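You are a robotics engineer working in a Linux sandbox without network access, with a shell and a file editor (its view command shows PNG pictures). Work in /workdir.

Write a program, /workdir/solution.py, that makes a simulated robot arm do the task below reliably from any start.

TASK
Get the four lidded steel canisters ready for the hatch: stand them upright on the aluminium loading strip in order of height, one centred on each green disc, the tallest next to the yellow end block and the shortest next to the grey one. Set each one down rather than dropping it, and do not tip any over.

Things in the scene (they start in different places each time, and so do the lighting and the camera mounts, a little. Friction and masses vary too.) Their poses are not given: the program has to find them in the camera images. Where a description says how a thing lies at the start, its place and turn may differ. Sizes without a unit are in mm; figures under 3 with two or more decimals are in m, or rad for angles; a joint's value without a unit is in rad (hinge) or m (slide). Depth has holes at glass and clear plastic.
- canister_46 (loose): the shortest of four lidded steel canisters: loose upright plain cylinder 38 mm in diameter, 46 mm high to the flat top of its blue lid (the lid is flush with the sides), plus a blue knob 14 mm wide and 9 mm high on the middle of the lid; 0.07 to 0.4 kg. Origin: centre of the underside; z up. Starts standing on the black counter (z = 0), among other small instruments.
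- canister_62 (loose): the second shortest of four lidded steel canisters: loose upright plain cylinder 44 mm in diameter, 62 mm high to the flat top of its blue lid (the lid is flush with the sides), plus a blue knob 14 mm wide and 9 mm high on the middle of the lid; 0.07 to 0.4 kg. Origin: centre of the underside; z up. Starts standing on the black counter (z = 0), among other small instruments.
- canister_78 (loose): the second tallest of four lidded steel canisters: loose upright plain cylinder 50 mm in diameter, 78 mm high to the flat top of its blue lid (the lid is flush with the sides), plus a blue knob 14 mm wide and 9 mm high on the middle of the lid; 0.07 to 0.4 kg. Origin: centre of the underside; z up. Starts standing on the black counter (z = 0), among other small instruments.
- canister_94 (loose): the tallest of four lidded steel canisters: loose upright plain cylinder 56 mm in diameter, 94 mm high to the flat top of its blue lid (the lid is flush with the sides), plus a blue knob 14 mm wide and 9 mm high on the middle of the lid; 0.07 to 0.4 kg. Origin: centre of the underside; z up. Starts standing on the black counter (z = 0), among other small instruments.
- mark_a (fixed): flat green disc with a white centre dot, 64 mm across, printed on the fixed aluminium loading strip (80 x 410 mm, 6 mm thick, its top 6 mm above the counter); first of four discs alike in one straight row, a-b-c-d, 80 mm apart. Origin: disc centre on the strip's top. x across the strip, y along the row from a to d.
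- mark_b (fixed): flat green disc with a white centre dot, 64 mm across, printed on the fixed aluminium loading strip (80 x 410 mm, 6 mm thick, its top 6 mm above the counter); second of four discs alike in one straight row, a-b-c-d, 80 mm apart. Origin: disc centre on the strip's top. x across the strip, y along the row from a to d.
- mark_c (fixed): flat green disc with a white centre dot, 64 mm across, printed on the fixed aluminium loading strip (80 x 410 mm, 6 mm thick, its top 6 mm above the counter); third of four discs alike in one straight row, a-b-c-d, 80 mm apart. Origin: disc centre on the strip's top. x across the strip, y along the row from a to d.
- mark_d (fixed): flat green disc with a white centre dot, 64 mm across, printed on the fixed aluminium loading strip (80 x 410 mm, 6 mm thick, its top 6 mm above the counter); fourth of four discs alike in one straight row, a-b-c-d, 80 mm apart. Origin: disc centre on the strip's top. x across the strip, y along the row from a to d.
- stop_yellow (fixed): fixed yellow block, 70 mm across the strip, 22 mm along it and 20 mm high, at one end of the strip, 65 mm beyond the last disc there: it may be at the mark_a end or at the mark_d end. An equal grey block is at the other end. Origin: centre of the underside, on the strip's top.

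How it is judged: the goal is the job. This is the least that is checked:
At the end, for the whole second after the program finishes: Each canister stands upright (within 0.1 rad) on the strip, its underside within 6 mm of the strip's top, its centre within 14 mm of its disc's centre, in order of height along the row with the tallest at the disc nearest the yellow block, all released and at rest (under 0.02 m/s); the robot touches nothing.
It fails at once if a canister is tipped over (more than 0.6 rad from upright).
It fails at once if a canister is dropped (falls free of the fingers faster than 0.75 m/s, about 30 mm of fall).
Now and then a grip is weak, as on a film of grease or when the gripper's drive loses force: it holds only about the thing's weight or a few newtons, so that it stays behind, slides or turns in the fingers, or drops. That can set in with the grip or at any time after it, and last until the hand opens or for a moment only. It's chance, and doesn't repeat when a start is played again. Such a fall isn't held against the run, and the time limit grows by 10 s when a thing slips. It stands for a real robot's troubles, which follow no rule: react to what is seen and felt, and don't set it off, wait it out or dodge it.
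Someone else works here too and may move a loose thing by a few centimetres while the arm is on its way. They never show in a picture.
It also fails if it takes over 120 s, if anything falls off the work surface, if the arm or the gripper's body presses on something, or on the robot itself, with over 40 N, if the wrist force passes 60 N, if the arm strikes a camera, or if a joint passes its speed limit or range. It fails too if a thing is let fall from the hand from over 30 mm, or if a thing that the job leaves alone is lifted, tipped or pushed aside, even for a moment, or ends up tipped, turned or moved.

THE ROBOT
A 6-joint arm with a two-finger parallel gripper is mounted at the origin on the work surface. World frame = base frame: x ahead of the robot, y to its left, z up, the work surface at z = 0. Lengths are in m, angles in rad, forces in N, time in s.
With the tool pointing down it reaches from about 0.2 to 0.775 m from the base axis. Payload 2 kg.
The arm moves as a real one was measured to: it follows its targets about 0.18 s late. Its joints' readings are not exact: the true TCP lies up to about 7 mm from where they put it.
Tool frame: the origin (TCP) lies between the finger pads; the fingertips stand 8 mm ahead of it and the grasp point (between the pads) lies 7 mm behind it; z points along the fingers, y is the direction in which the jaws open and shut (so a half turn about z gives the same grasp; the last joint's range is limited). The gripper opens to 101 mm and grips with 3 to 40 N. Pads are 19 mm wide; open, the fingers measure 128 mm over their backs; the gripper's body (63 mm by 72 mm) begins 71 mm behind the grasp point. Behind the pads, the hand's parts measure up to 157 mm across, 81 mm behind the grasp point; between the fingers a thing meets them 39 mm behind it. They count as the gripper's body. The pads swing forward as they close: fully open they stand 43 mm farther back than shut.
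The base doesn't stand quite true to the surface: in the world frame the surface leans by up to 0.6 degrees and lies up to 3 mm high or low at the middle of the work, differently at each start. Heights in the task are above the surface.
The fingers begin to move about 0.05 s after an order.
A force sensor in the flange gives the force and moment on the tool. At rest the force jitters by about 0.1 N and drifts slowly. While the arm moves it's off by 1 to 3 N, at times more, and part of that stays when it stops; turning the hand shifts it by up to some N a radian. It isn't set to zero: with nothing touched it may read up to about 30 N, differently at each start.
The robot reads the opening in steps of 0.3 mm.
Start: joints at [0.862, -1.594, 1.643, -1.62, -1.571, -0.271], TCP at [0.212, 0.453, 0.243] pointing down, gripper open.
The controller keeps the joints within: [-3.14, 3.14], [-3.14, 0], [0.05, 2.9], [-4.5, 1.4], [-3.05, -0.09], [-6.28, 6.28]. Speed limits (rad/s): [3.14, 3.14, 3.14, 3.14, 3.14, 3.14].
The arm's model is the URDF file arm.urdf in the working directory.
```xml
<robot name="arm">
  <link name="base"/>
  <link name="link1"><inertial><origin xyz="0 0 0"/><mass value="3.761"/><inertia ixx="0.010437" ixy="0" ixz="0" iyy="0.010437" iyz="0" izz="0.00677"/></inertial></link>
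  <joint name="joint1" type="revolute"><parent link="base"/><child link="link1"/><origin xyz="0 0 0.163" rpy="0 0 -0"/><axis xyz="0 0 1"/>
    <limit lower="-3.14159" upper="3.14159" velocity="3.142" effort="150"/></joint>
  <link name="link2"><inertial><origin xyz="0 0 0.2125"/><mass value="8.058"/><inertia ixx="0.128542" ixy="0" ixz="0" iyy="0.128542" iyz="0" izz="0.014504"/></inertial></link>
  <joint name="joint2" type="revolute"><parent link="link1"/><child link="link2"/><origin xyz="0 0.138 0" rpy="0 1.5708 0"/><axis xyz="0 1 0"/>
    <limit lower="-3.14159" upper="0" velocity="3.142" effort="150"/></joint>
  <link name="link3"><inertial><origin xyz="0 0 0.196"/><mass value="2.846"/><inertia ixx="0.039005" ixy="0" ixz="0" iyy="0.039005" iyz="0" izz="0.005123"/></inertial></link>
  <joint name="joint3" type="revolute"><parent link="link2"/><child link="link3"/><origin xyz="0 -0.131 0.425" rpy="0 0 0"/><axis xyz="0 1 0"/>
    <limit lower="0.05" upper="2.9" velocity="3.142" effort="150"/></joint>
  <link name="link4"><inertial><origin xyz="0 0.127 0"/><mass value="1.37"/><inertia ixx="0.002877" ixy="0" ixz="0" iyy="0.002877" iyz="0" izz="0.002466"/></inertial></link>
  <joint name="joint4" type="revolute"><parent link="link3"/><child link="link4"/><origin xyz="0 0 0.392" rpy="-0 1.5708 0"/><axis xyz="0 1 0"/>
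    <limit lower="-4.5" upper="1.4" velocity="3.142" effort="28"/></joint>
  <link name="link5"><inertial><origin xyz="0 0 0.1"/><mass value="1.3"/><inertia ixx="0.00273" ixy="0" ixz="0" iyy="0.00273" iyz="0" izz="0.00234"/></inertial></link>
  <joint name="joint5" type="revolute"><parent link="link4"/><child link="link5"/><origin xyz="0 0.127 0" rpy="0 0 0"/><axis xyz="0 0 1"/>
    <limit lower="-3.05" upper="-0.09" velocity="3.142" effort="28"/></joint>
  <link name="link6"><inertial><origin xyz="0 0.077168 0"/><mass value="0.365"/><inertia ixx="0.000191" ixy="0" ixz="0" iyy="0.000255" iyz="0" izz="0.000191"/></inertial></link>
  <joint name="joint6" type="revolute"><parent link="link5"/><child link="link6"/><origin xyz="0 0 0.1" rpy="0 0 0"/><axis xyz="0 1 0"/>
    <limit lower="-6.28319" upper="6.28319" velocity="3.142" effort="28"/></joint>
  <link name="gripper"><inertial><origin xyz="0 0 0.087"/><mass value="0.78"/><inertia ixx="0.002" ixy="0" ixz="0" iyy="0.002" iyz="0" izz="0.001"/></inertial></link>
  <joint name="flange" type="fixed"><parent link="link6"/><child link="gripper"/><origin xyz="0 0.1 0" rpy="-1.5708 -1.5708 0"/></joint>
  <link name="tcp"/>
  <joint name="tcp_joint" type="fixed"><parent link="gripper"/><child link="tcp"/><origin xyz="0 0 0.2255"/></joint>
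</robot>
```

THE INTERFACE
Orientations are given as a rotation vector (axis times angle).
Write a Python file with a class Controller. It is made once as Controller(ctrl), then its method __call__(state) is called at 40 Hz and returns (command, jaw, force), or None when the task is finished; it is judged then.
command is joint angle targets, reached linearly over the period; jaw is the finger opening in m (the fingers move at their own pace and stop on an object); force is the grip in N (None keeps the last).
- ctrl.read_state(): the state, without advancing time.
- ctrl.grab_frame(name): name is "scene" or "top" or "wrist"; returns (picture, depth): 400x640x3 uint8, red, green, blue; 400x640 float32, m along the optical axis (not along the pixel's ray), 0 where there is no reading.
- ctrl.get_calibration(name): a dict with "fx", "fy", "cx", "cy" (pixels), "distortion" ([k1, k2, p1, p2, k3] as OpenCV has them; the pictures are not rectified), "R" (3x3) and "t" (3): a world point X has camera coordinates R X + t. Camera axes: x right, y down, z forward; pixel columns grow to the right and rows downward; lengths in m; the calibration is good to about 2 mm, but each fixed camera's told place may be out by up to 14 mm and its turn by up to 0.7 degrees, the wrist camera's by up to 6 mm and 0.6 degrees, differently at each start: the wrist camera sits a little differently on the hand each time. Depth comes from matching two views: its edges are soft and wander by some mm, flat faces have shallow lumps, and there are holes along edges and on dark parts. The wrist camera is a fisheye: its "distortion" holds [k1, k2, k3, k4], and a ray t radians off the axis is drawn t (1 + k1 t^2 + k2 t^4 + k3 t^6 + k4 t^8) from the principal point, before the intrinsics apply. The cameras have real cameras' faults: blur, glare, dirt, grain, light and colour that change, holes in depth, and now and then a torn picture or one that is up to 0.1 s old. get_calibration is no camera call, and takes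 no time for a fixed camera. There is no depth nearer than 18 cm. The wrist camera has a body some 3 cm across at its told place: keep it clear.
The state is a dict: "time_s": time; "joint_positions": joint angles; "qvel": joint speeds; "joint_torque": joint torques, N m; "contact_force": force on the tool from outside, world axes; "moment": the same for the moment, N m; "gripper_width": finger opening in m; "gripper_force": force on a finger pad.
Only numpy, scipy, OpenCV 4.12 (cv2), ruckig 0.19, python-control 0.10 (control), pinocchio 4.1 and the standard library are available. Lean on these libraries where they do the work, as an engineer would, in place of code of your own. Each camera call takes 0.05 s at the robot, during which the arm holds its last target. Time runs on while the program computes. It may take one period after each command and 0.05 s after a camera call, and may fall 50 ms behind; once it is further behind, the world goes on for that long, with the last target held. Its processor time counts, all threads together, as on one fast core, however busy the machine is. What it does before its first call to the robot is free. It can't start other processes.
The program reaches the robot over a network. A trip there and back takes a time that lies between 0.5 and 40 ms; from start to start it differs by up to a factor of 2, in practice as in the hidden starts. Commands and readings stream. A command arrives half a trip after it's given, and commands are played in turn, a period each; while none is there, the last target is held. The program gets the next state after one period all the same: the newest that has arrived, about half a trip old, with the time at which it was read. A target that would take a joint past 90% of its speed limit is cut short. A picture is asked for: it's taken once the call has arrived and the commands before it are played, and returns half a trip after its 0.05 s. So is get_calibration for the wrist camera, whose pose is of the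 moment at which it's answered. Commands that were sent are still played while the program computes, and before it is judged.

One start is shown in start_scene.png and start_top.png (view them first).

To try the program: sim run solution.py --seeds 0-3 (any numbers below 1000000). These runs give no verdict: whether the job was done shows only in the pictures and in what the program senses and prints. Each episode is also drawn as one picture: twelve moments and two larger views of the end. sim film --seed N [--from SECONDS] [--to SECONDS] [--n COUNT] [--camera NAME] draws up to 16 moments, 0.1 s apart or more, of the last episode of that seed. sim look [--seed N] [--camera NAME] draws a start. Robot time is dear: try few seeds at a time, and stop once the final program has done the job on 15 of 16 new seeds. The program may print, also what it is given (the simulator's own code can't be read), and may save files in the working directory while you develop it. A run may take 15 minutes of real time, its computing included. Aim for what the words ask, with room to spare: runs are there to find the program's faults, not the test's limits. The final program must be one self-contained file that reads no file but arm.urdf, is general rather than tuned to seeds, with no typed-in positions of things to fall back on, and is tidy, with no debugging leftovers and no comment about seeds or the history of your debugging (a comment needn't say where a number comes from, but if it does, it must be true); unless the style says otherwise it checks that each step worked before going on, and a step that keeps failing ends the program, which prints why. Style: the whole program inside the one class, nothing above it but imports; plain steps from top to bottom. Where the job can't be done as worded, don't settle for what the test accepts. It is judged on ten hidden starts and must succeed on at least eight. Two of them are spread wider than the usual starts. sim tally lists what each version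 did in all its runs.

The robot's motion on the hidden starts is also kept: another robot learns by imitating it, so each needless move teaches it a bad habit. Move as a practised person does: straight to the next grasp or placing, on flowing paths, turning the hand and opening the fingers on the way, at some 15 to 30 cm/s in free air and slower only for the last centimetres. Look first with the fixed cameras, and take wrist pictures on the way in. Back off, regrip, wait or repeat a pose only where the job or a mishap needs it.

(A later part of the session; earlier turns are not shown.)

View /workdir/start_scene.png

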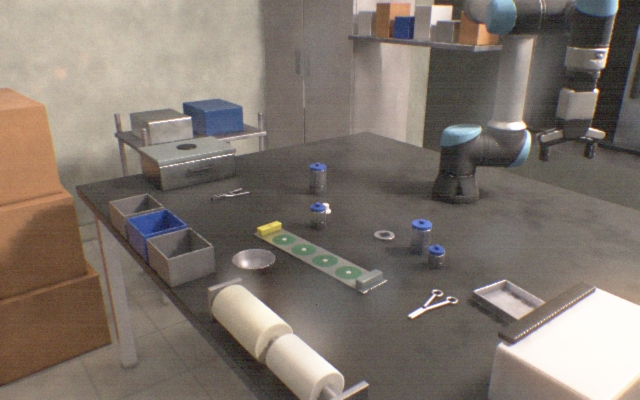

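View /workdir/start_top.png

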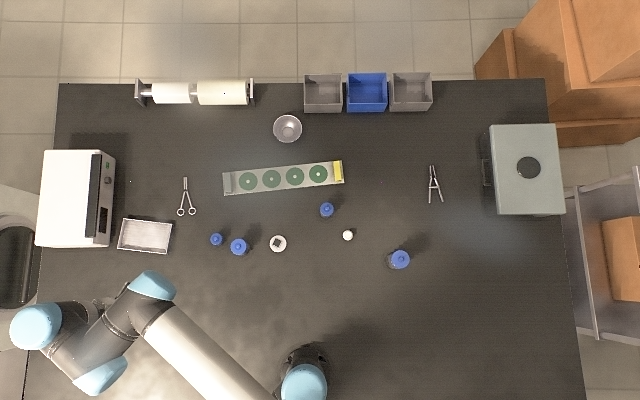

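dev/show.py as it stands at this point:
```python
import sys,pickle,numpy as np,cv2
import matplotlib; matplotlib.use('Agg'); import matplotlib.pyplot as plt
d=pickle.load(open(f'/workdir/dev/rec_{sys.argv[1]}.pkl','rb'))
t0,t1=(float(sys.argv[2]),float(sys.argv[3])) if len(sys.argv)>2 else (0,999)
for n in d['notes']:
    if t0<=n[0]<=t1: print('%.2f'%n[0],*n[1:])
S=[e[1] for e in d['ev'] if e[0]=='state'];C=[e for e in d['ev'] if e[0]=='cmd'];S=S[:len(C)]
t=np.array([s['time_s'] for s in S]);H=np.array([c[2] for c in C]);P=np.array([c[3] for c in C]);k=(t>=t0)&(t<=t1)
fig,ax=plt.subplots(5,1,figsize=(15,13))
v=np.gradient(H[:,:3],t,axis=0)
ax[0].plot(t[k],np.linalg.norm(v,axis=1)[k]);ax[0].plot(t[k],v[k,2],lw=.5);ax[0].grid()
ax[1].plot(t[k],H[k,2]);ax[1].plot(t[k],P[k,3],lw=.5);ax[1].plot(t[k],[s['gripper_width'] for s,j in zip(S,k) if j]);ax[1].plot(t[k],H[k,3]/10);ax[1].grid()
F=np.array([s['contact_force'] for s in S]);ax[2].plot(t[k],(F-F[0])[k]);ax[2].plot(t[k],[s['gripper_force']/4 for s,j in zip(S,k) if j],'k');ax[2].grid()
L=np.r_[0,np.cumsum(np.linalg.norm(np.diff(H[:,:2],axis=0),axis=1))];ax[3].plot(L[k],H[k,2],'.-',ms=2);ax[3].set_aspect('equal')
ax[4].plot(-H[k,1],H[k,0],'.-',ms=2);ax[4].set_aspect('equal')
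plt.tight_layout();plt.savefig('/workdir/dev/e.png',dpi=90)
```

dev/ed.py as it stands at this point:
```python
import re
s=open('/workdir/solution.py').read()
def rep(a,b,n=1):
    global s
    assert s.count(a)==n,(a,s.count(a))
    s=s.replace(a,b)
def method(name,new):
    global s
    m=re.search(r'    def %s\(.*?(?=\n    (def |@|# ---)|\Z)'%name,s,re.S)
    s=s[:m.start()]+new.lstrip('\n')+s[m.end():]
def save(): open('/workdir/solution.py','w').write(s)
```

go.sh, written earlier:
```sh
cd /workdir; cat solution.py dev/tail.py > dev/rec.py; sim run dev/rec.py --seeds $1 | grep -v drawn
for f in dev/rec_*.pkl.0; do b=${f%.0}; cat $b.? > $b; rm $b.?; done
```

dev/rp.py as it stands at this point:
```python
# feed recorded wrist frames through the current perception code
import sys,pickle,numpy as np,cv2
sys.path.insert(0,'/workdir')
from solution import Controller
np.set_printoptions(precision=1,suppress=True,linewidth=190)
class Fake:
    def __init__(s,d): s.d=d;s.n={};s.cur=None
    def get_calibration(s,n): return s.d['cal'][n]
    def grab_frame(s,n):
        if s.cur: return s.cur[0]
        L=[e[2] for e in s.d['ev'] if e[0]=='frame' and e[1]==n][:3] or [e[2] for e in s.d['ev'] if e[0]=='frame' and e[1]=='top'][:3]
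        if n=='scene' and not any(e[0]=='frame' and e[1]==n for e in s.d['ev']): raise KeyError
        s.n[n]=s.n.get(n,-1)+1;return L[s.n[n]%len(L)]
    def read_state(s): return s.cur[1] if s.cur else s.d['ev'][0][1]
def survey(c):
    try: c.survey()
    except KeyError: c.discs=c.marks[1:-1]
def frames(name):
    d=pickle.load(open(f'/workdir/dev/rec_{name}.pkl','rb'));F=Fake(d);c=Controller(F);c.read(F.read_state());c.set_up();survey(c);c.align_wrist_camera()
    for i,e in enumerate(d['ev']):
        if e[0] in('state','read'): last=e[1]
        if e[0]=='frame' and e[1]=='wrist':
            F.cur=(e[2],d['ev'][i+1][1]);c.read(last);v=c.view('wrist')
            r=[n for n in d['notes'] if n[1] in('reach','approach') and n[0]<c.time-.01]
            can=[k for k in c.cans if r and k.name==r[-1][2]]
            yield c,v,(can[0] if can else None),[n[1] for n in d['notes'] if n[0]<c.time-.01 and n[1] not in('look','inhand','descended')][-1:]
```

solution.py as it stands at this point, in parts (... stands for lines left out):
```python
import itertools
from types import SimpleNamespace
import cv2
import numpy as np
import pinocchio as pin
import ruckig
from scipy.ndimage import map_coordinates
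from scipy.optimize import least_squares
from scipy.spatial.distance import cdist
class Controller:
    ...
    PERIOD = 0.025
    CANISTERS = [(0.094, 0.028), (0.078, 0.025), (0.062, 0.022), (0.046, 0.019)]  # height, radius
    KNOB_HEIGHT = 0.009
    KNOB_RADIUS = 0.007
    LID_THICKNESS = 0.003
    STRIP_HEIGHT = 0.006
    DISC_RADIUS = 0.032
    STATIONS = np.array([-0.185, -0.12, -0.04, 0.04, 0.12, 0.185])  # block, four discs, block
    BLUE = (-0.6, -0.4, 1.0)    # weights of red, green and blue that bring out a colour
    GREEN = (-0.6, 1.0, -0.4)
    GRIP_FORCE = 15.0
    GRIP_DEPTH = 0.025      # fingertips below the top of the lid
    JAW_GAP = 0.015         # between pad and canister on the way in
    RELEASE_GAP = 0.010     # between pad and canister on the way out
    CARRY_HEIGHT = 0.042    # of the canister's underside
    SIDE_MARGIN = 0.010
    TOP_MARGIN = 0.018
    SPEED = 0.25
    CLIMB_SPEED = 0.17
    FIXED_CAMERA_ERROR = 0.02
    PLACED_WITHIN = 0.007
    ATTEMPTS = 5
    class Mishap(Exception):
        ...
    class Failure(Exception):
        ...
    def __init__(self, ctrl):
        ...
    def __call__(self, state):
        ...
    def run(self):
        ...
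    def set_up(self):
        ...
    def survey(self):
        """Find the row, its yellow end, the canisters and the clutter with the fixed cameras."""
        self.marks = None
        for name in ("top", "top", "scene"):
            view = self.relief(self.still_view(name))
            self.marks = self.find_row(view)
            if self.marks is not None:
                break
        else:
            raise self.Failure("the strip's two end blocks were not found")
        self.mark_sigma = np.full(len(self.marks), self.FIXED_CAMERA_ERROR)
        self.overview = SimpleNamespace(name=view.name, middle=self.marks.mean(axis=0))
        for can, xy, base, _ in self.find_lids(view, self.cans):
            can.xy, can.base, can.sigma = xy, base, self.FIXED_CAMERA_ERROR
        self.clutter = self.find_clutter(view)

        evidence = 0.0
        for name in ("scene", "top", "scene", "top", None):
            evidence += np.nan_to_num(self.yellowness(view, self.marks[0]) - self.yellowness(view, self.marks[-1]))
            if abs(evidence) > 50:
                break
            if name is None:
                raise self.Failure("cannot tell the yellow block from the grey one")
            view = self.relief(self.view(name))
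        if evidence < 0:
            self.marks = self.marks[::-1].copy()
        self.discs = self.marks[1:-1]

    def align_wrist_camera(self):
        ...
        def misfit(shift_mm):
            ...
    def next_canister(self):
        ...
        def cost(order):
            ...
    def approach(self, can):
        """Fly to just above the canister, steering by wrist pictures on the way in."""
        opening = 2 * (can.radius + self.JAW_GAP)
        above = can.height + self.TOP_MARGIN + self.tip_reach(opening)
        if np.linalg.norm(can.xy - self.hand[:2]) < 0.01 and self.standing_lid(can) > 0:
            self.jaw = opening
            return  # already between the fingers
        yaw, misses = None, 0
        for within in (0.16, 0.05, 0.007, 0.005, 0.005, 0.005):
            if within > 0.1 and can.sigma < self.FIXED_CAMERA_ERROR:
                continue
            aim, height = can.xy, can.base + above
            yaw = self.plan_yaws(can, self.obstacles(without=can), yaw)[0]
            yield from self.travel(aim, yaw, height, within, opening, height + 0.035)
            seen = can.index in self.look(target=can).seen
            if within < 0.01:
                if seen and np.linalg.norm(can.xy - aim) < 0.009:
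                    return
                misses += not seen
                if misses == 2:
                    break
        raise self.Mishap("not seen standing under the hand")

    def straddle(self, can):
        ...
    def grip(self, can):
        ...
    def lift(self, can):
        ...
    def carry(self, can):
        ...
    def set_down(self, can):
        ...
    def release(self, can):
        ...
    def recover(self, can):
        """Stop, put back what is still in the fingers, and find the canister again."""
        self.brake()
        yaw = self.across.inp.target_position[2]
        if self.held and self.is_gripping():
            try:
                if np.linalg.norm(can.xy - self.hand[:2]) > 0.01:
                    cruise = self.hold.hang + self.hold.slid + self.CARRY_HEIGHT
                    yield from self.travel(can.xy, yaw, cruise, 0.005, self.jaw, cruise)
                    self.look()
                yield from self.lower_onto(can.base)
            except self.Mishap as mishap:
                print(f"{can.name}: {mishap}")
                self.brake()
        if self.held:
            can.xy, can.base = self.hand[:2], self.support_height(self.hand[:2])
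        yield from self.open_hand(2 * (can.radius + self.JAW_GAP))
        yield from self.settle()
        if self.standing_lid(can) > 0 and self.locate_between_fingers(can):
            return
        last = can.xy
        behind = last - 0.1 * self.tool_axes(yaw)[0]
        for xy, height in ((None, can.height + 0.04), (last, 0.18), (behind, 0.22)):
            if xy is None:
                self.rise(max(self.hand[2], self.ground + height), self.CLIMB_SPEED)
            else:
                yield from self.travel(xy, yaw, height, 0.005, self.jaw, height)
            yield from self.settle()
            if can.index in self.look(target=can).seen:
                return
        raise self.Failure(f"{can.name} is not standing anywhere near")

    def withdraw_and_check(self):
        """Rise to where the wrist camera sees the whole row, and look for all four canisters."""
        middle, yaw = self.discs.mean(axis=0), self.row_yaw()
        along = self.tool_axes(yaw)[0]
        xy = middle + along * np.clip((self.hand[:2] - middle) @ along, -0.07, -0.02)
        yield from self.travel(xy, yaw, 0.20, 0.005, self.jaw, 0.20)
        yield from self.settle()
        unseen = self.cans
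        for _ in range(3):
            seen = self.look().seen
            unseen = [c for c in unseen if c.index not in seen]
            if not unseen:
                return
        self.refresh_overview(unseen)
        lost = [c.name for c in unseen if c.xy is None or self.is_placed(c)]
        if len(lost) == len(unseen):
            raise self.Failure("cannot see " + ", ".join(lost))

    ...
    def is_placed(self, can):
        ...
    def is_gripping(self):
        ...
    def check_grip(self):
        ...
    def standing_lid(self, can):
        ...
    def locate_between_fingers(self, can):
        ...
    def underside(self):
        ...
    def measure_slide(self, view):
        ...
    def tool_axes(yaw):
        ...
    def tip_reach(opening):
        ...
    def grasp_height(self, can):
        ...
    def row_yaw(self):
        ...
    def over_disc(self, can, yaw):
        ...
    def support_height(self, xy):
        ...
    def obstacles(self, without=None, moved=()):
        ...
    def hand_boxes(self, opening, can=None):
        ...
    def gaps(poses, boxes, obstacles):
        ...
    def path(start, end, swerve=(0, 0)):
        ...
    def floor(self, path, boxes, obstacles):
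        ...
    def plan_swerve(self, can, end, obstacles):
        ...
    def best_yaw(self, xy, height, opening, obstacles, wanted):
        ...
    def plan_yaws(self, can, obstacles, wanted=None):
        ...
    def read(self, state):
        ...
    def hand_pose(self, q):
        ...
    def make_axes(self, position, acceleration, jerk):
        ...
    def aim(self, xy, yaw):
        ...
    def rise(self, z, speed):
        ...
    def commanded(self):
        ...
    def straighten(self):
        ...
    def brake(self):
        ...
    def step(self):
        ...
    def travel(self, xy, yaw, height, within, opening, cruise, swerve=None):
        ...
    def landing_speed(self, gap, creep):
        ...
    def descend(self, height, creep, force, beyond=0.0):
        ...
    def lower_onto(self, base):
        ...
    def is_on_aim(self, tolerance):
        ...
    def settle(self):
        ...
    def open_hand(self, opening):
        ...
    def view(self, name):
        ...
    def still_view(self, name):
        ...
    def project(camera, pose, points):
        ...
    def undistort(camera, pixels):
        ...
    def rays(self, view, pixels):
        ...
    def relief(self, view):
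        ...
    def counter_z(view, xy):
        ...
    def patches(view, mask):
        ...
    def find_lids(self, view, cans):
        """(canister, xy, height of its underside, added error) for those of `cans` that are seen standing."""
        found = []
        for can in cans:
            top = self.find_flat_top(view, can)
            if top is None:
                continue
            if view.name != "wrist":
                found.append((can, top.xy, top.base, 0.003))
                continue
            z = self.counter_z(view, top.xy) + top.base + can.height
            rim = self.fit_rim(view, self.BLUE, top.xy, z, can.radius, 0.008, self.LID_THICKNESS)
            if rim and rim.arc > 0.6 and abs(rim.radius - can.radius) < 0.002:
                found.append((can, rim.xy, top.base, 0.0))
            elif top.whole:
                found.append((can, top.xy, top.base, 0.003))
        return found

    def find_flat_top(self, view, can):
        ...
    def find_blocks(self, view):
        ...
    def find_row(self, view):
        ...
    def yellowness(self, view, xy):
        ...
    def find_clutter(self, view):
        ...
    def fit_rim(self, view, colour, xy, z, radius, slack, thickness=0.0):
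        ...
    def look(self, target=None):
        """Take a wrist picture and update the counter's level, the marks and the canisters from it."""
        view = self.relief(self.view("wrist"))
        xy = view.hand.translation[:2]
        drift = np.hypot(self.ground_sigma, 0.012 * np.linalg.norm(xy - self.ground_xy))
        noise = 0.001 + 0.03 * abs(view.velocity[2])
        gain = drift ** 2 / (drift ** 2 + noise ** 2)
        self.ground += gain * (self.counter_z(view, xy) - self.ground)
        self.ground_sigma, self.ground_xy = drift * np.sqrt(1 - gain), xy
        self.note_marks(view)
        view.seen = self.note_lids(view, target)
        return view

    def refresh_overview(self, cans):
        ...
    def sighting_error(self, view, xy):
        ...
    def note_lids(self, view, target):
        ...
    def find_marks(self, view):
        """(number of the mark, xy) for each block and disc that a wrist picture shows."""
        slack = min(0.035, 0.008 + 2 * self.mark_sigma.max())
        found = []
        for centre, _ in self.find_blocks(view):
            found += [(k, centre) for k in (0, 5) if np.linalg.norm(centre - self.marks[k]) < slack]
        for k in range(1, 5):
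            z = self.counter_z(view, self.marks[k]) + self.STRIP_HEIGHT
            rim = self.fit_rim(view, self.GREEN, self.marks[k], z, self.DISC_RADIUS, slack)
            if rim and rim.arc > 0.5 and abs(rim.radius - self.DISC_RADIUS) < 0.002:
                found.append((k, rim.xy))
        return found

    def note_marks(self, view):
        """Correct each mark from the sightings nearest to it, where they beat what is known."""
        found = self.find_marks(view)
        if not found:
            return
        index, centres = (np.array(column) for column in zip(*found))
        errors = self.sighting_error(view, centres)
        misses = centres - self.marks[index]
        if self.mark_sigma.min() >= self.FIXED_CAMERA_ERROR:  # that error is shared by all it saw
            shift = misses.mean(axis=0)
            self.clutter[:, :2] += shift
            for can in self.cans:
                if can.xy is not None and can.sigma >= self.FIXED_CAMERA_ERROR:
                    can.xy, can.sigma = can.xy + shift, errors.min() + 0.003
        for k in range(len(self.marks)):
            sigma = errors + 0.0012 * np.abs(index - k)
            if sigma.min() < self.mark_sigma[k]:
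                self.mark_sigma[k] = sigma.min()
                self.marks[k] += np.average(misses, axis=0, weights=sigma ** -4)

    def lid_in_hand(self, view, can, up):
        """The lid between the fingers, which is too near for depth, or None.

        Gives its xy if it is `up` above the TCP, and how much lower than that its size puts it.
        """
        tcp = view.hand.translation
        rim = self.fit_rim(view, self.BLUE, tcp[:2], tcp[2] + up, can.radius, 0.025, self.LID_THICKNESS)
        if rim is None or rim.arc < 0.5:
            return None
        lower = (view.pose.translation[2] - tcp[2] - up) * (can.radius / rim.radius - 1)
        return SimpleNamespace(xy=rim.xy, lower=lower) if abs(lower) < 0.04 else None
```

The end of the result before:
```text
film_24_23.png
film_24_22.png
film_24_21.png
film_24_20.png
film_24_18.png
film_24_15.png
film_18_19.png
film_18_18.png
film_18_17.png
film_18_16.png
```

```bash
cd /workdir/dev; cat > r10.py <<'E'
from rp import *
ims=[]
for c,v,can,ph in frames(sys.argv[1]):
    if c.time>float(sys.argv[2]): break
    if c.time<.5: print(c.marks*1e3,c.mark_sigma*1e3);continue
    c.relief(v);M=c.find_marks(v)
    print('%.1f %s'%(c.time,ph),' '.join('m%d(%.1f,%.1f)'%(a,*((b-c.marks[a])*1e3)) for a,b in M))
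    e=v.picture[...,::-1].copy()
    for k,b in M:
        t=np.linspace(0,6.28,30);uv=c.project(v.camera,v.pose,np.c_[b+(.032 if 0<k<5 else .005)*np.c_[np.cos(t),np.sin(t)],t*0+c.counter_z(v,b)+(.006 if 0<k<5 else .026)])
        for u in uv: cv2.circle(e,tuple((u+.5).astype(int)),1,(0,0,255),-1)
    ims.append(e[:,200:600])
ims=ims[:12];ims+=[ims[0]*0]*(-len(ims)%4)
cv2.imwrite('d.png',np.vstack([np.hstack(ims[i:i+4]) for i in range(0,len(ims),4)]))
E
python3 r10.py 7f7a6 14; python3 show.py 4ae66 4 8 >/dev/null; cp e.png e2.png;  python3 show.py f71b4 22.5 27 >/dev/null
```

View /workdir/dev/d.png

View /workdir/dev/e2.png

View /workdir/dev/e.png

```text
[[ 560.   233.1]
 [ 568.4  168.6]
 [ 578.7   89.3]
 [ 589.1   10. ]
 [ 599.4  -69.4]
 [ 607.8 -133.8]] [ 7.2  8.4  9.6 10.8 12.  13.2]
[[ 560.   233.1]
 [ 568.4  168.6]
 [ 578.7   89.3]
 [ 589.1   10. ]
 [ 599.4  -69.4]
 [ 607.8 -133.8]] [ 7.2  8.4  9.6 10.8 12.  13.2]
[[ 560.   233.1]
 [ 568.4  168.6]
 [ 578.7   89.3]
 [ 589.1   10. ]
 [ 599.4  -69.4]
 [ 607.8 -133.8]] [ 7.2  8.4  9.6 10.8 12.  13.2]
0.6 [] 
1.6 ['approach'] 
2.2 ['approach'] 
2.5 ['approach'] 
3.7 ['straddle'] 
4.5 ['lift'] 
6.9 ['carry'] 
7.2 ['carry'] m2(2.0,-2.2) m3(3.3,-2.7)
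8.6 ['release'] m2(1.7,-1.8) m3(3.1,-2.4)
9.5 ['approach'] m5(5.7,-2.3)
9.8 ['approach'] m1(0.7,-2.2) m2(2.5,-1.9)
10.9 ['straddle'] m1(1.2,-2.0) m2(2.1,-2.2) m3(2.5,-5.5)
11.8 ['lift'] m1(1.6,-1.6) m2(2.7,-1.9)
12.5 ['carry'] 
12.8 ['carry'] m1(1.4,-2.8) m2(2.2,-2.4) m3(3.8,-3.2)
14.0 ['release'] m2(1.8,-2.3) m3(2.5,-2.0)
```

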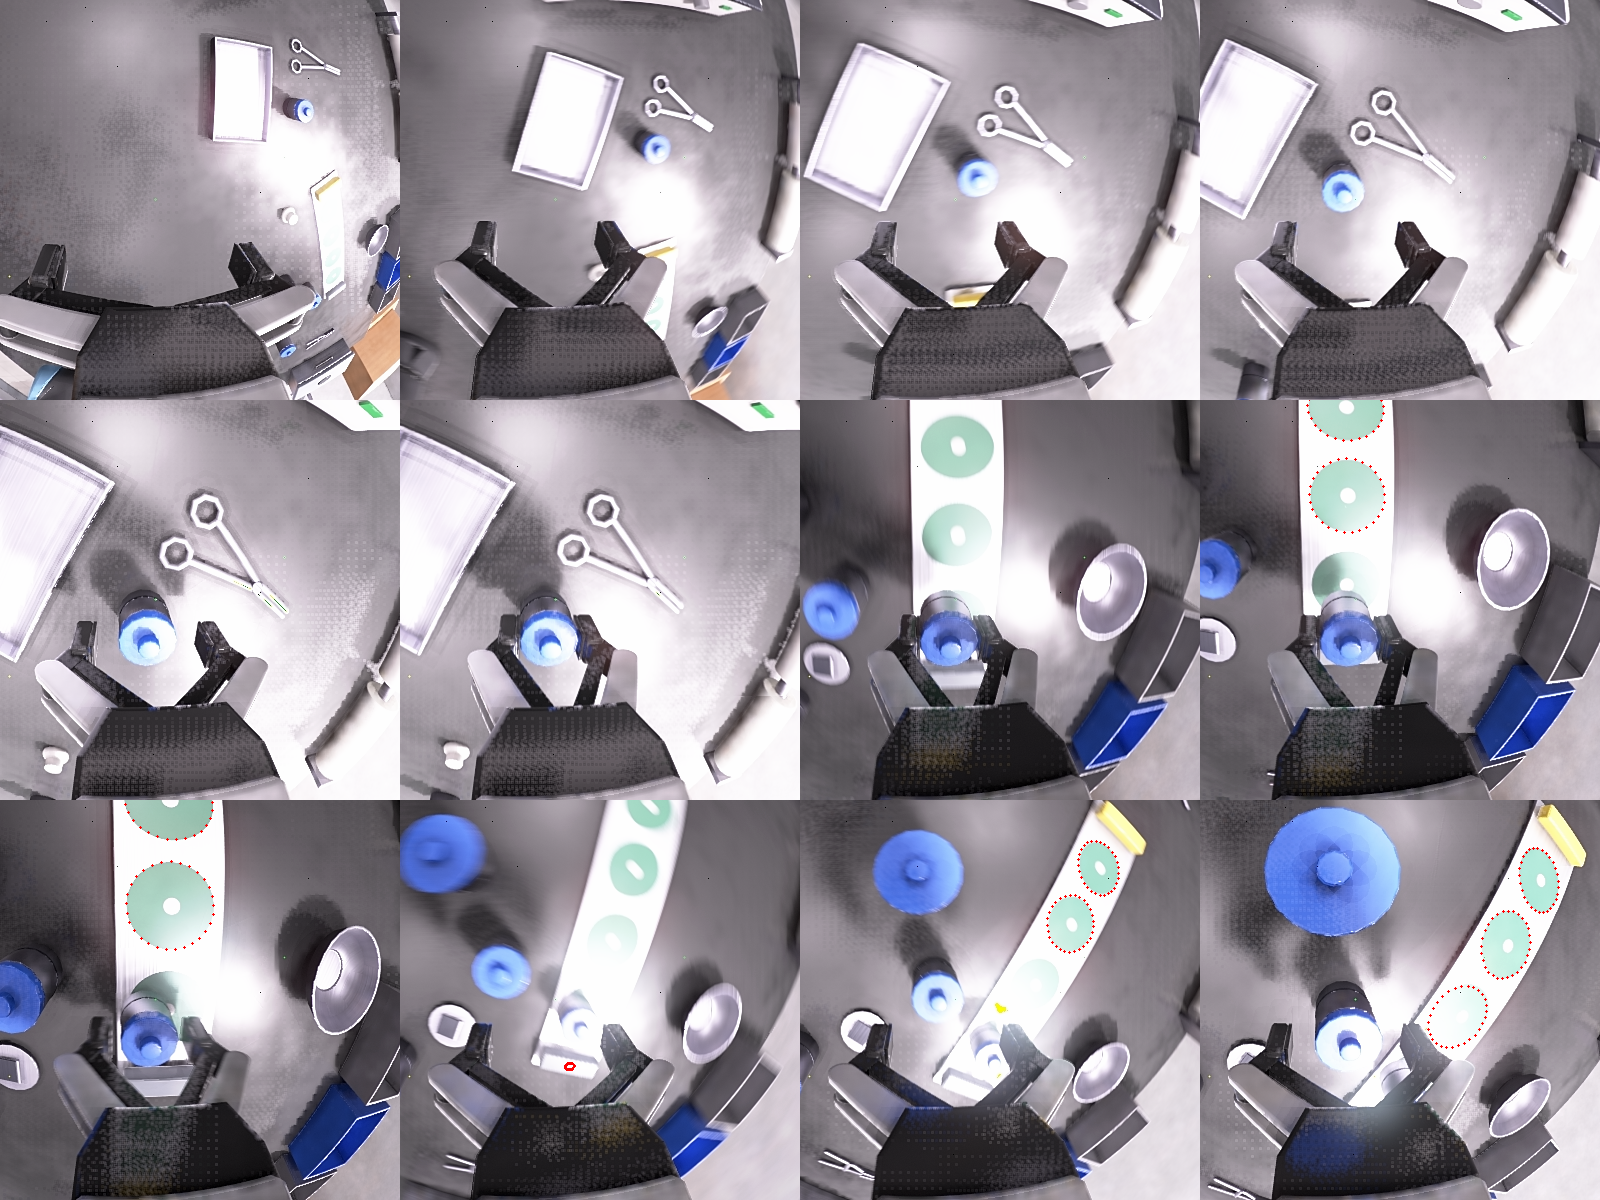

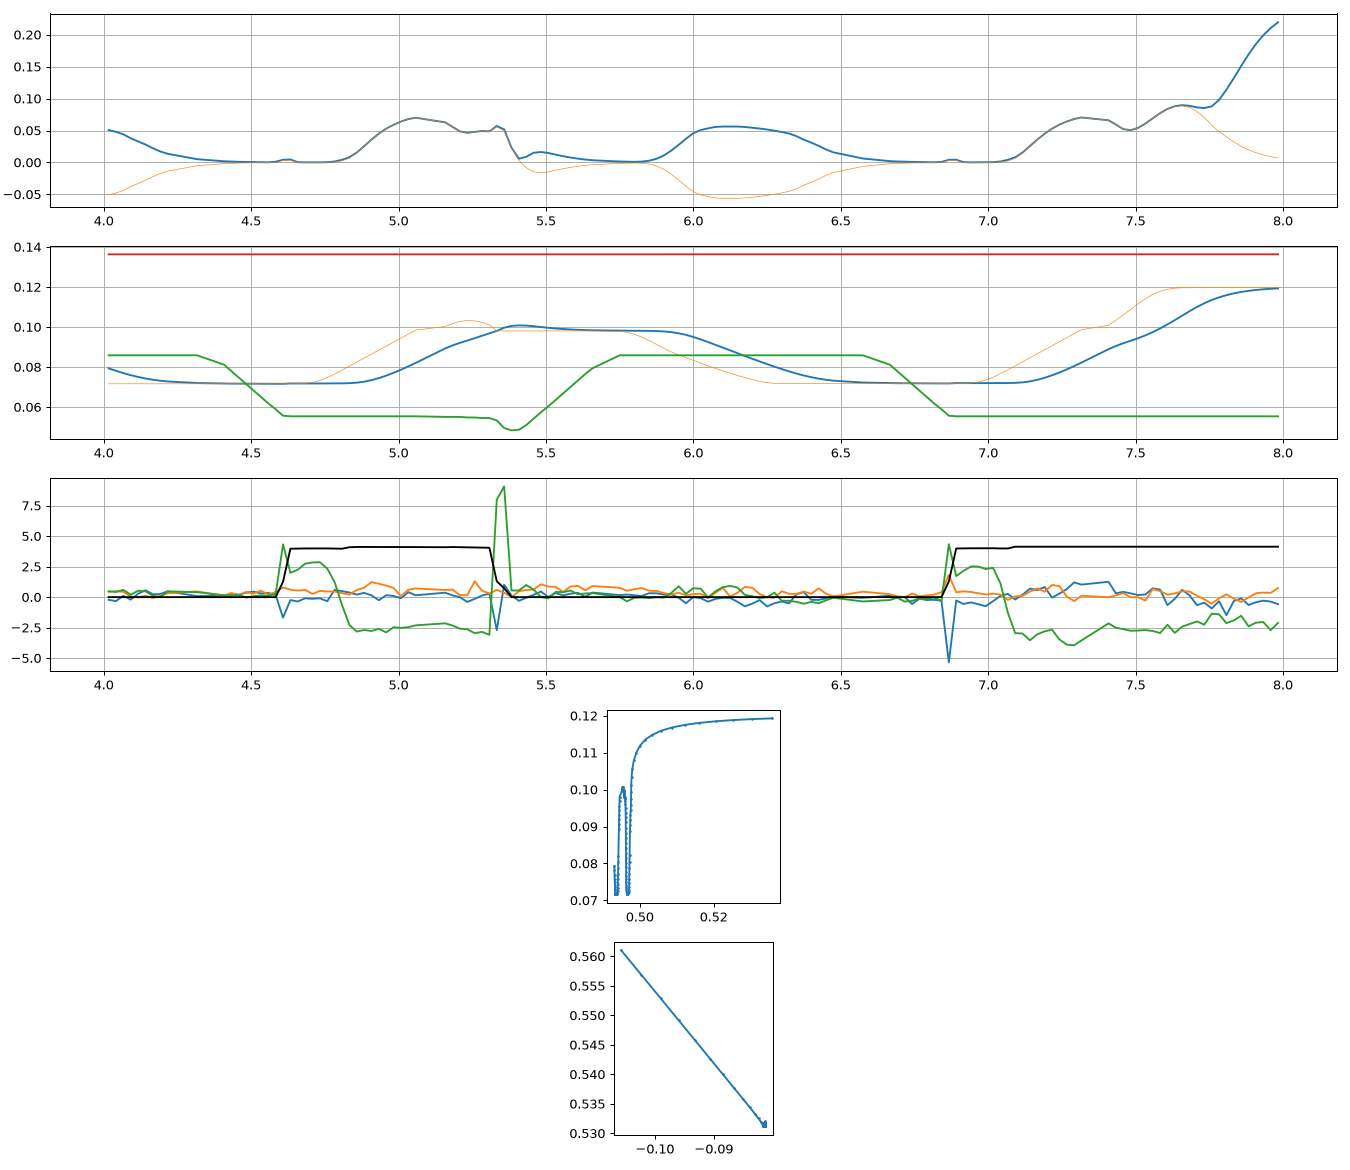

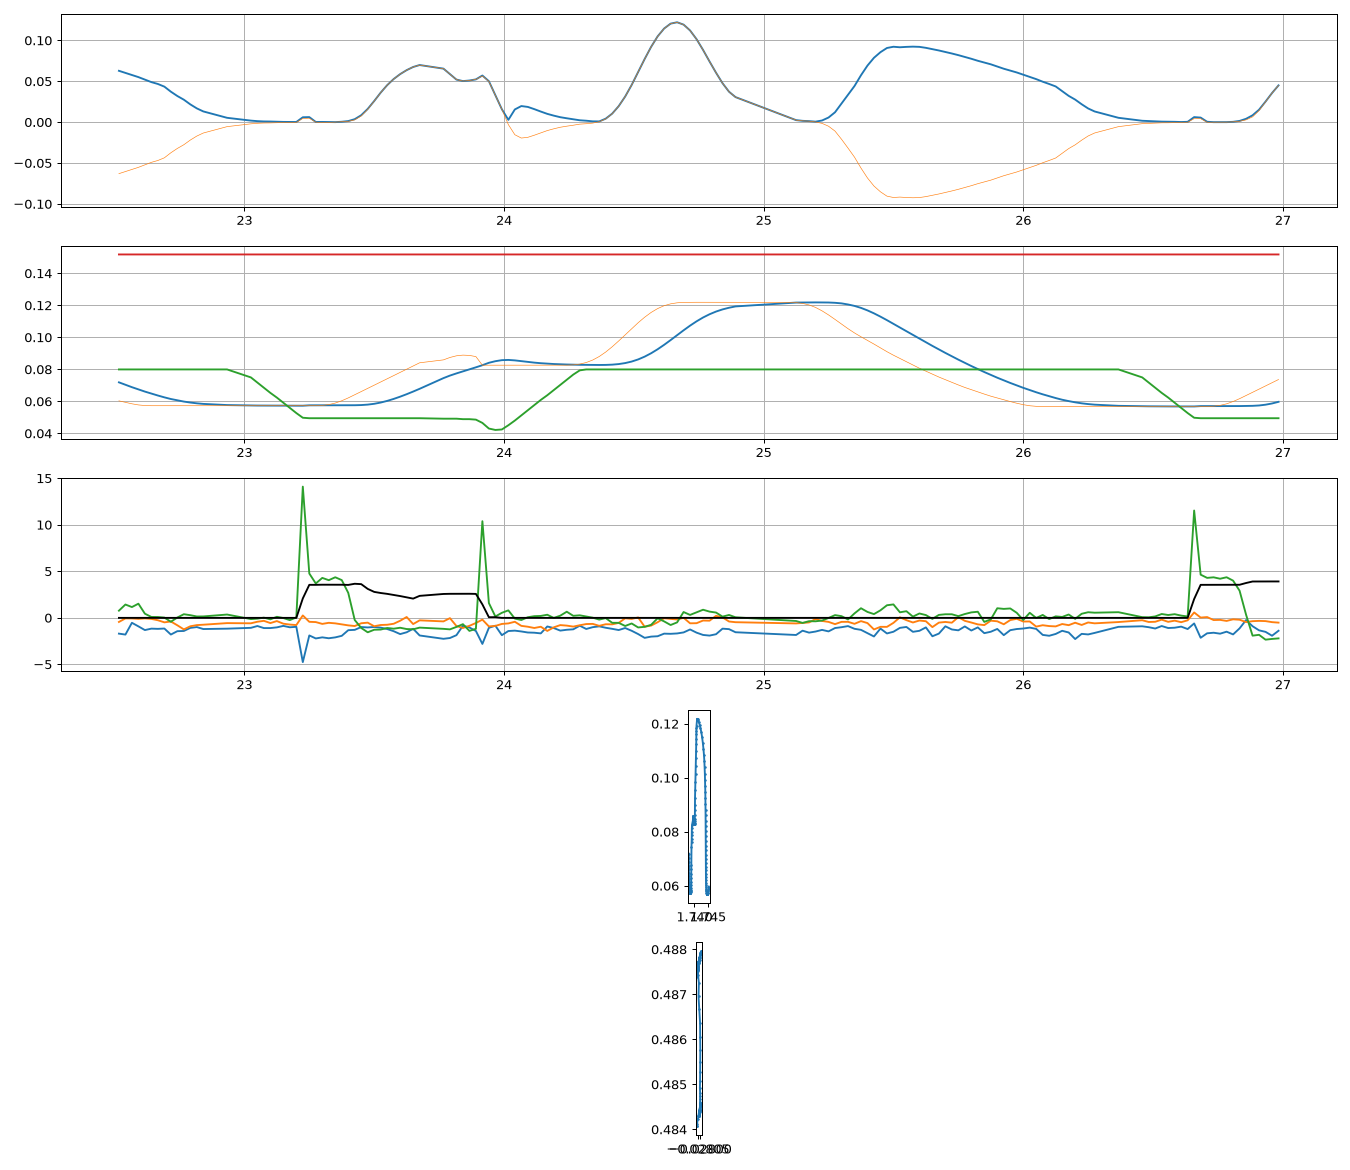

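```bash
cd /workdir/dev; python3 - <<'E'
import ed
from ed import *
method('note_marks','''
    def note_marks(self, view):
        """Place each mark by the sightings nearest to it, where they beat what is known."""
        found = self.find_marks(view)
        if not found:
            return
        index, centres = (np.array(column) for column in zip(*found))
        errors = self.sighting_error(view, centres)
        if self.mark_sigma.min() >= self.FIXED_CAMERA_ERROR:  # that error is shared by all it saw
            shift = np.mean(centres - self.marks[index], axis=0)
            self.clutter[:, :2] += shift
            for can in self.cans:
                if can.xy is not None and can.sigma >= self.FIXED_CAMERA_ERROR:
                    can.xy, can.sigma = can.xy + shift, errors.min() + 0.003
        for k, station in enumerate(self.STATIONS):
            away = station - self.STATIONS[index]
            sigma = errors + 0.015 * np.abs(away)
            if sigma.min() < self.mark_sigma[k] or self.mark_sigma[k] >= self.FIXED_CAMERA_ERROR:
                self.marks[k] = np.average(centres + np.outer(away, self.along), axis=0, weights=sigma ** -4)
                self.mark_sigma[k] = min(sigma.min(), 0.9 * self.FIXED_CAMERA_ERROR)
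''')
rep('''        self.discs = self.marks[1:-1]
''','''        self.discs = self.marks[1:-1]
        self.along = (self.marks[-1] - self.marks[0]) / np.ptp(self.STATIONS)
''')
rep('''        self.overview = SimpleNamespace(name=view.name, middle=self.marks.mean(axis=0))
''','''        self.overview = SimpleNamespace(name=view.name, middle=self.marks.mean(axis=0))
''')
rep('''            if rim and rim.arc > 0.5 and abs(rim.radius - self.DISC_RADIUS) < 0.002:''','''            if rim and rim.arc > 0.5 and abs(rim.radius - self.DISC_RADIUS) < 0.002 + blur:''')
rep('''        found = []
        for centre, _ in self.find_blocks''','''        blur = 0.01 * np.linalg.norm(view.velocity)
        found = []
        for centre, _ in self.find_blocks''')
rep('''        if np.linalg.norm(can.xy - self.hand[:2]) < 0.01 and self.standing_lid(can) > 0:
            self.jaw = opening
            return  # already between the fingers
''','''        if np.linalg.norm(can.xy - self.hand[:2]) < 0.01 and can.sigma < 0.002:
            self.jaw = opening
            return  # just seen between the fingers
''')
a=ed.s.index('''        if self.held:
            can.xy, can.base = self.hand[:2], self.support''');b=ed.s.index('    def withdraw_and_check')
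ed.s=ed.s[:a]+'''        let_go = self.held is not None
        if let_go:
            can.xy, can.base = self.hand[:2], self.support_height(self.hand[:2])
        can.sigma = 0.015
        yield from self.open_hand(2 * (can.radius + self.JAW_GAP))
        yield from self.settle()
        if self.locate_between_fingers(can) or let_go:
            return  # the next approach looks for it on the way in
        last = can.xy
        for back, height in ((0.0, 0.18), (0.1, 0.22)):
            yield from self.travel(last - back * self.tool_axes(yaw)[0], yaw, height, 0.005, self.jaw, height)
            yield from self.settle()
            if can.index in self.look(target=can).seen:
                return
        raise self.Failure(f"{can.name} is not standing anywhere near")

'''+ed.s[b:]
save()
t=open('rp.py').read().replace("except KeyError: c.discs=c.marks[1:-1]","except KeyError: c.discs=c.marks[1:-1];c.along=(c.marks[-1]-c.marks[0])/.37")
open('rp.py','w').write(t)
E
cat > r11.py <<'E'
# replay look() over whole runs; report how the disc estimates evolve
from rp import *
import glob
for f in sorted(glob.glob('rec_*.pkl')):
  name=f[4:9];H=[];n=m=0
  for c,v,can,ph in frames(name):
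    if c.time<.45: continue
    c.relief(v)
    if ph==['carry'] and np.linalg.norm(v.velocity)>.12: n+=1;m+=bool(c.find_marks(v))
    c.note_marks(v)
    if c.time>5.5: H.append(c.discs.copy())
  H=np.array(H);e=np.linalg.norm(H-H[-1],axis=2).max(1)
  print(name,'P5 marks',m,n,'pitch',np.linalg.norm(np.diff(H[-1],axis=0),axis=1)*1e3,'dev',(e[::3]*1e3).round().astype(int))
E
python3 r11.py
```

```text
21942 P5 marks 4 4 pitch [81.3 80.4 79.4] dev [4 1 1 0 0 0 0 0 0]
351d0 P5 marks 4 4 pitch [80.6 80.4 80.5] dev [4 2 2 1 1 1 1 1 0]
3ec57 P5 marks 4 4 pitch [79.9 80.2 80.6] dev [2 1 1 1 1 1 0 0 0]
4ae66 P5 marks 4 4 pitch [80.3 80.5 80.2] dev [1 1 1 1 1 1 1 1 1 0]
4e793 P5 marks 4 4 pitch [80.6 80.5 80.4] dev [4 1 1 1 1 1 1 1 1 0]
518b0 P5 marks 1 1 pitch [80.  80.2 79.8] dev [3 0 0 0 0 0 0 0 0 0 0]
65f22 P5 marks 4 4 pitch [80.3 80.5 80.4] dev [2 2 1 1 1 1 1 1 1 1]
70679 P5 marks 4 4 pitch [81.1 80.5 80.3] dev [2 1 1 1 1 1 1 2 2 0]
7f7a6 P5 marks 7 7 pitch [80.1 79.7 99.3] dev [18 20 20 20 20 20 20 20  0  0  0  0  0  0  0  0  0  0  0  0]
9eb71 P5 marks 4 4 pitch [80.2 80.4 80.5] dev [2 1 1 2 1 1 1 1 1 0]
a1a44 P5 marks 4 4 pitch [80.6 80.4 80.4] dev [3 3 3 2 2 2 1 1 1]
a2a6a P5 marks 4 4 pitch [80.5 80.5 80.2] dev [9 1 2 2 2 2 0 0 0]
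b0b28 P5 marks 4 4 pitch [81.4 78.9 80.3] dev [4 1 1 2 2 2 2 2 0]
c0a0a P5 marks 4 4 pitch [80.3 80.4 80.5] dev [3 1 1 1 1 1 0 0 0]
f39f4 P5 marks 3 8 pitch [80.  79.8 80.6] dev [1 1 1 0 0 0 0 0 0 0 0 0 0 0 0 0 0]
f3f47 P5 marks 3 4 pitch [80.3 80.  80.4] dev [4 4 2 1 1 0 0 0]
f71b4 P5 marks 4 4 pitch [80.6 79.9 80.3] dev [4 1 1 1 1 1 0 0 0 0]
```

```bash
cd /workdir/dev; cat > r12.py <<'E'
from rp import *
import glob
ims=[]
for f in sorted(glob.glob('rec_*.pkl')):
  name=f[4:9];R=[]
  for c,v,can,ph in frames(name):
    if c.time<.45: continue
    c.relief(v);M=c.find_marks(v);R.append((v,M,c.time,ph))
    if c.time<20:c.note_marks(v)
  for v,M,t,ph in R:
    for k,b in M:
      e=np.linalg.norm(b-c.marks[k]);s=c.sighting_error(v,b)
      if e>.002+1.2*s:
        r=c.fit_rim(v,c.GREEN,b,c.counter_z(v,b)+.006,.032,.01) if 0<k<5 else None
        print(name,t,ph,k,'err %.1f sig %.1f'%(e*1e3,s*1e3),len(M),r and (r.arc,round(r.radius*1e3,1)))
        im=v.picture[...,::-1].copy();tt=np.linspace(0,6.28,30);uv=c.project(v.camera,v.pose,np.c_[b+(.032 if 0<k<5 else .005)*np.c_[np.cos(tt),np.sin(tt)],tt*0+c.counter_z(v,b)+(.006 if 0<k<5 else .026)])
        for u in uv: cv2.circle(im,tuple((u+.5).astype(int)),1,(0,0,255),-1)
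        ims.append(cv2.resize(cv2.getRectSubPix(im,(160,160),tuple(uv.mean(0))),None,fx=1.6,fy=1.6))
ims=ims[:24];ims+=[ims[0]*0]*(-len(ims)%6)
cv2.imwrite('d.png',np.vstack([np.hstack(ims[i:i+6]) for i in range(0,len(ims),6)]))
E
python3 r12.py
```

View /workdir/dev/d.png

```text
4e793 26.6667 ['carry'] 3 err 15.5 sig 10.4 2 (1.0, np.float64(31.3))
4e793 26.6667 ['carry'] 4 err 16.9 sig 11.1 2 (0.7083333333333334, np.float64(31.4))
7f7a6 21.825 ['release'] 4 err 21.5 sig 1.6 3 (0.5416666666666666, np.float64(31.1))
a2a6a 9.9583 ['approach'] 5 err 17.7 sig 12.9 4 None
a2a6a 9.9583 ['approach'] 2 err 17.9 sig 11.3 4 (0.9166666666666666, np.float64(30.7))
a2a6a 9.9583 ['approach'] 3 err 19.0 sig 11.4 4 (1.0, np.float64(30.3))
a2a6a 9.9583 ['approach'] 4 err 19.9 sig 12.1 4 (1.0, np.float64(29.3))
```

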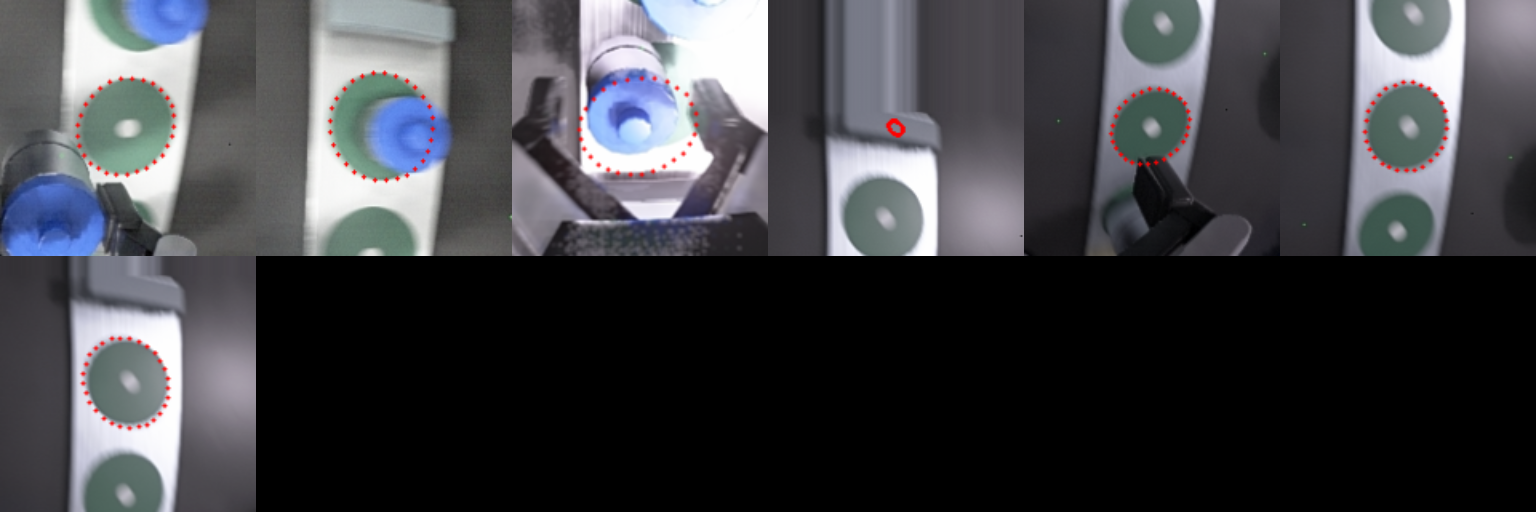

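```bash
cd /workdir/dev; python3 - <<'E'
from ed import *
rep('''            if rim and rim.arc > 0.5 and abs(rim.radius - self.DISC_RADIUS) < 0.002 + blur:
                found.append((k, rim.xy))
''','''            if rim and abs(rim.radius - self.DISC_RADIUS) < 0.002 + blur:
                expected = np.linalg.norm(rim.xy - self.marks[k]) < 0.003
                if rim.arc > (0.5 if expected else 0.75):
                    found.append((k, rim.xy))
''')
rep('rim is None or rim.arc < 0.5','rim is None or rim.arc < 0.65')
save()
E
mkdir -p old; mv rec_*.pkl old/; bash go.sh 23-30
```

```text
seed 23: ran (30.31 s, 0.17 s of it while the program computed)
  peaks (forces smoothed over 0.04 s; joint_speed as a share of its limit): {'wrist_N': 10.41, 'joint_speed': 0.26}; upsets: ['canister_46 was moved 27 mm at 1.3 s']
  printed:
    All four canisters stand on their discs.
    /workdir/dev/rec_5d464.pkl end t=28.9
    final err [[1.5, -1.6], [0.2, -1.3], [1.3, -2.3], [-0.4, -2.2]]
seed 24: ran (28.77 s, 0.27 s of it while the program computed)
  peaks (forces smoothed over 0.04 s; joint_speed as a share of its limit): {'wrist_N': 12.23, 'joint_speed': 0.52}; upsets: ['canister_46 was moved 35 mm at 5.7 s']
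  printed:
    All four canisters stand on their discs.
    /workdir/dev/rec_06d2d.pkl end t=27.3
    final err [[1.6, -1.4], [1.7, 1.4], [0.4, 0.1], [0.6, -1.0]]
seed 25: ran (32.52 s, 0.28 s of it while the program computed)
  peaks (forces smoothed over 0.04 s; joint_speed as a share of its limit): {'wrist_N': 10.85, 'joint_speed': 0.32}
  printed:
    All four canisters stand on their discs.
    /workdir/dev/rec_dd68a.pkl end t=31.1
    final err [[1.0, -3.7], [0.2, -1.5], [0.5, -2.2], [0.7, -2.1]]
seed 26: ran (28.7 s, 0.33 s of it while the program computed)
  peaks (forces smoothed over 0.04 s; joint_speed as a share of its limit): {'wrist_N': 12.34, 'joint_speed': 0.37}
  printed:
    All four canisters stand on their discs.
    /workdir/dev/rec_ff420.pkl end t=27.2
    final err [[0.2, -2.2], [0.8, -1.3], [1.1, -2.4], [0.7, -2.2]]
seed 27: ran (31.84 s, 0.27 s of it while the program computed)
  peaks (forces smoothed over 0.04 s; joint_speed as a share of its limit): {'wrist_N': 8.8, 'joint_speed': 0.29}; upsets: ['canister_46 was moved 32 mm at 14.5 s']
  printed:
    All four canisters stand on their discs.
    /workdir/dev/rec_9bab0.pkl end t=30.3
    final err [[0.1, -0.8], [0.3, -1.8], [0.7, -1.3], [0.1, -2.7]]
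seed 28: ran (32.0 s, 0.32 s of it while the program computed)
  peaks (forces smoothed over 0.04 s; joint_speed as a share of its limit): {'wrist_N': 10.45, 'joint_speed': 0.35}
  printed:
    All four canisters stand on their discs.
    /workdir/dev/rec_522fa.pkl end t=30.5
    final err [[0.2, -1.0], [0.3, 0.2], [-0.0, -1.7], [0.1, -1.5]]
seed 29: ran (30.32 s, 0.16 s of it while the program computed)
  peaks (forces smoothed over 0.04 s; joint_speed as a share of its limit): {'wrist_N': 9.28, 'joint_speed': 0.26}
  printed:
    All four canisters stand on their discs.
    /workdir/dev/rec_2919e.pkl end t=28.9
    final err [[1.6, 1.1], [-0.6, -1.1], [0.9, 0.4], [-0.1, -1.1]]
seed 30: ran (33.16 s, 0.26 s of it while the program computed)
  peaks (forces smoothed over 0.04 s; joint_speed as a share of its limit): {'wrist_N': 9.01, 'joint_speed': 0.47}
  printed:
    canister_62: slipped out of the fingers
    All four canisters stand on their discs.
    /workdir/dev/rec_3c664.pkl end t=31.7
    final err [[-0.4, -2.8], [-0.1, -1.3], [-0.5, -1.7], [-0.3, -0.8]]
8 run
```

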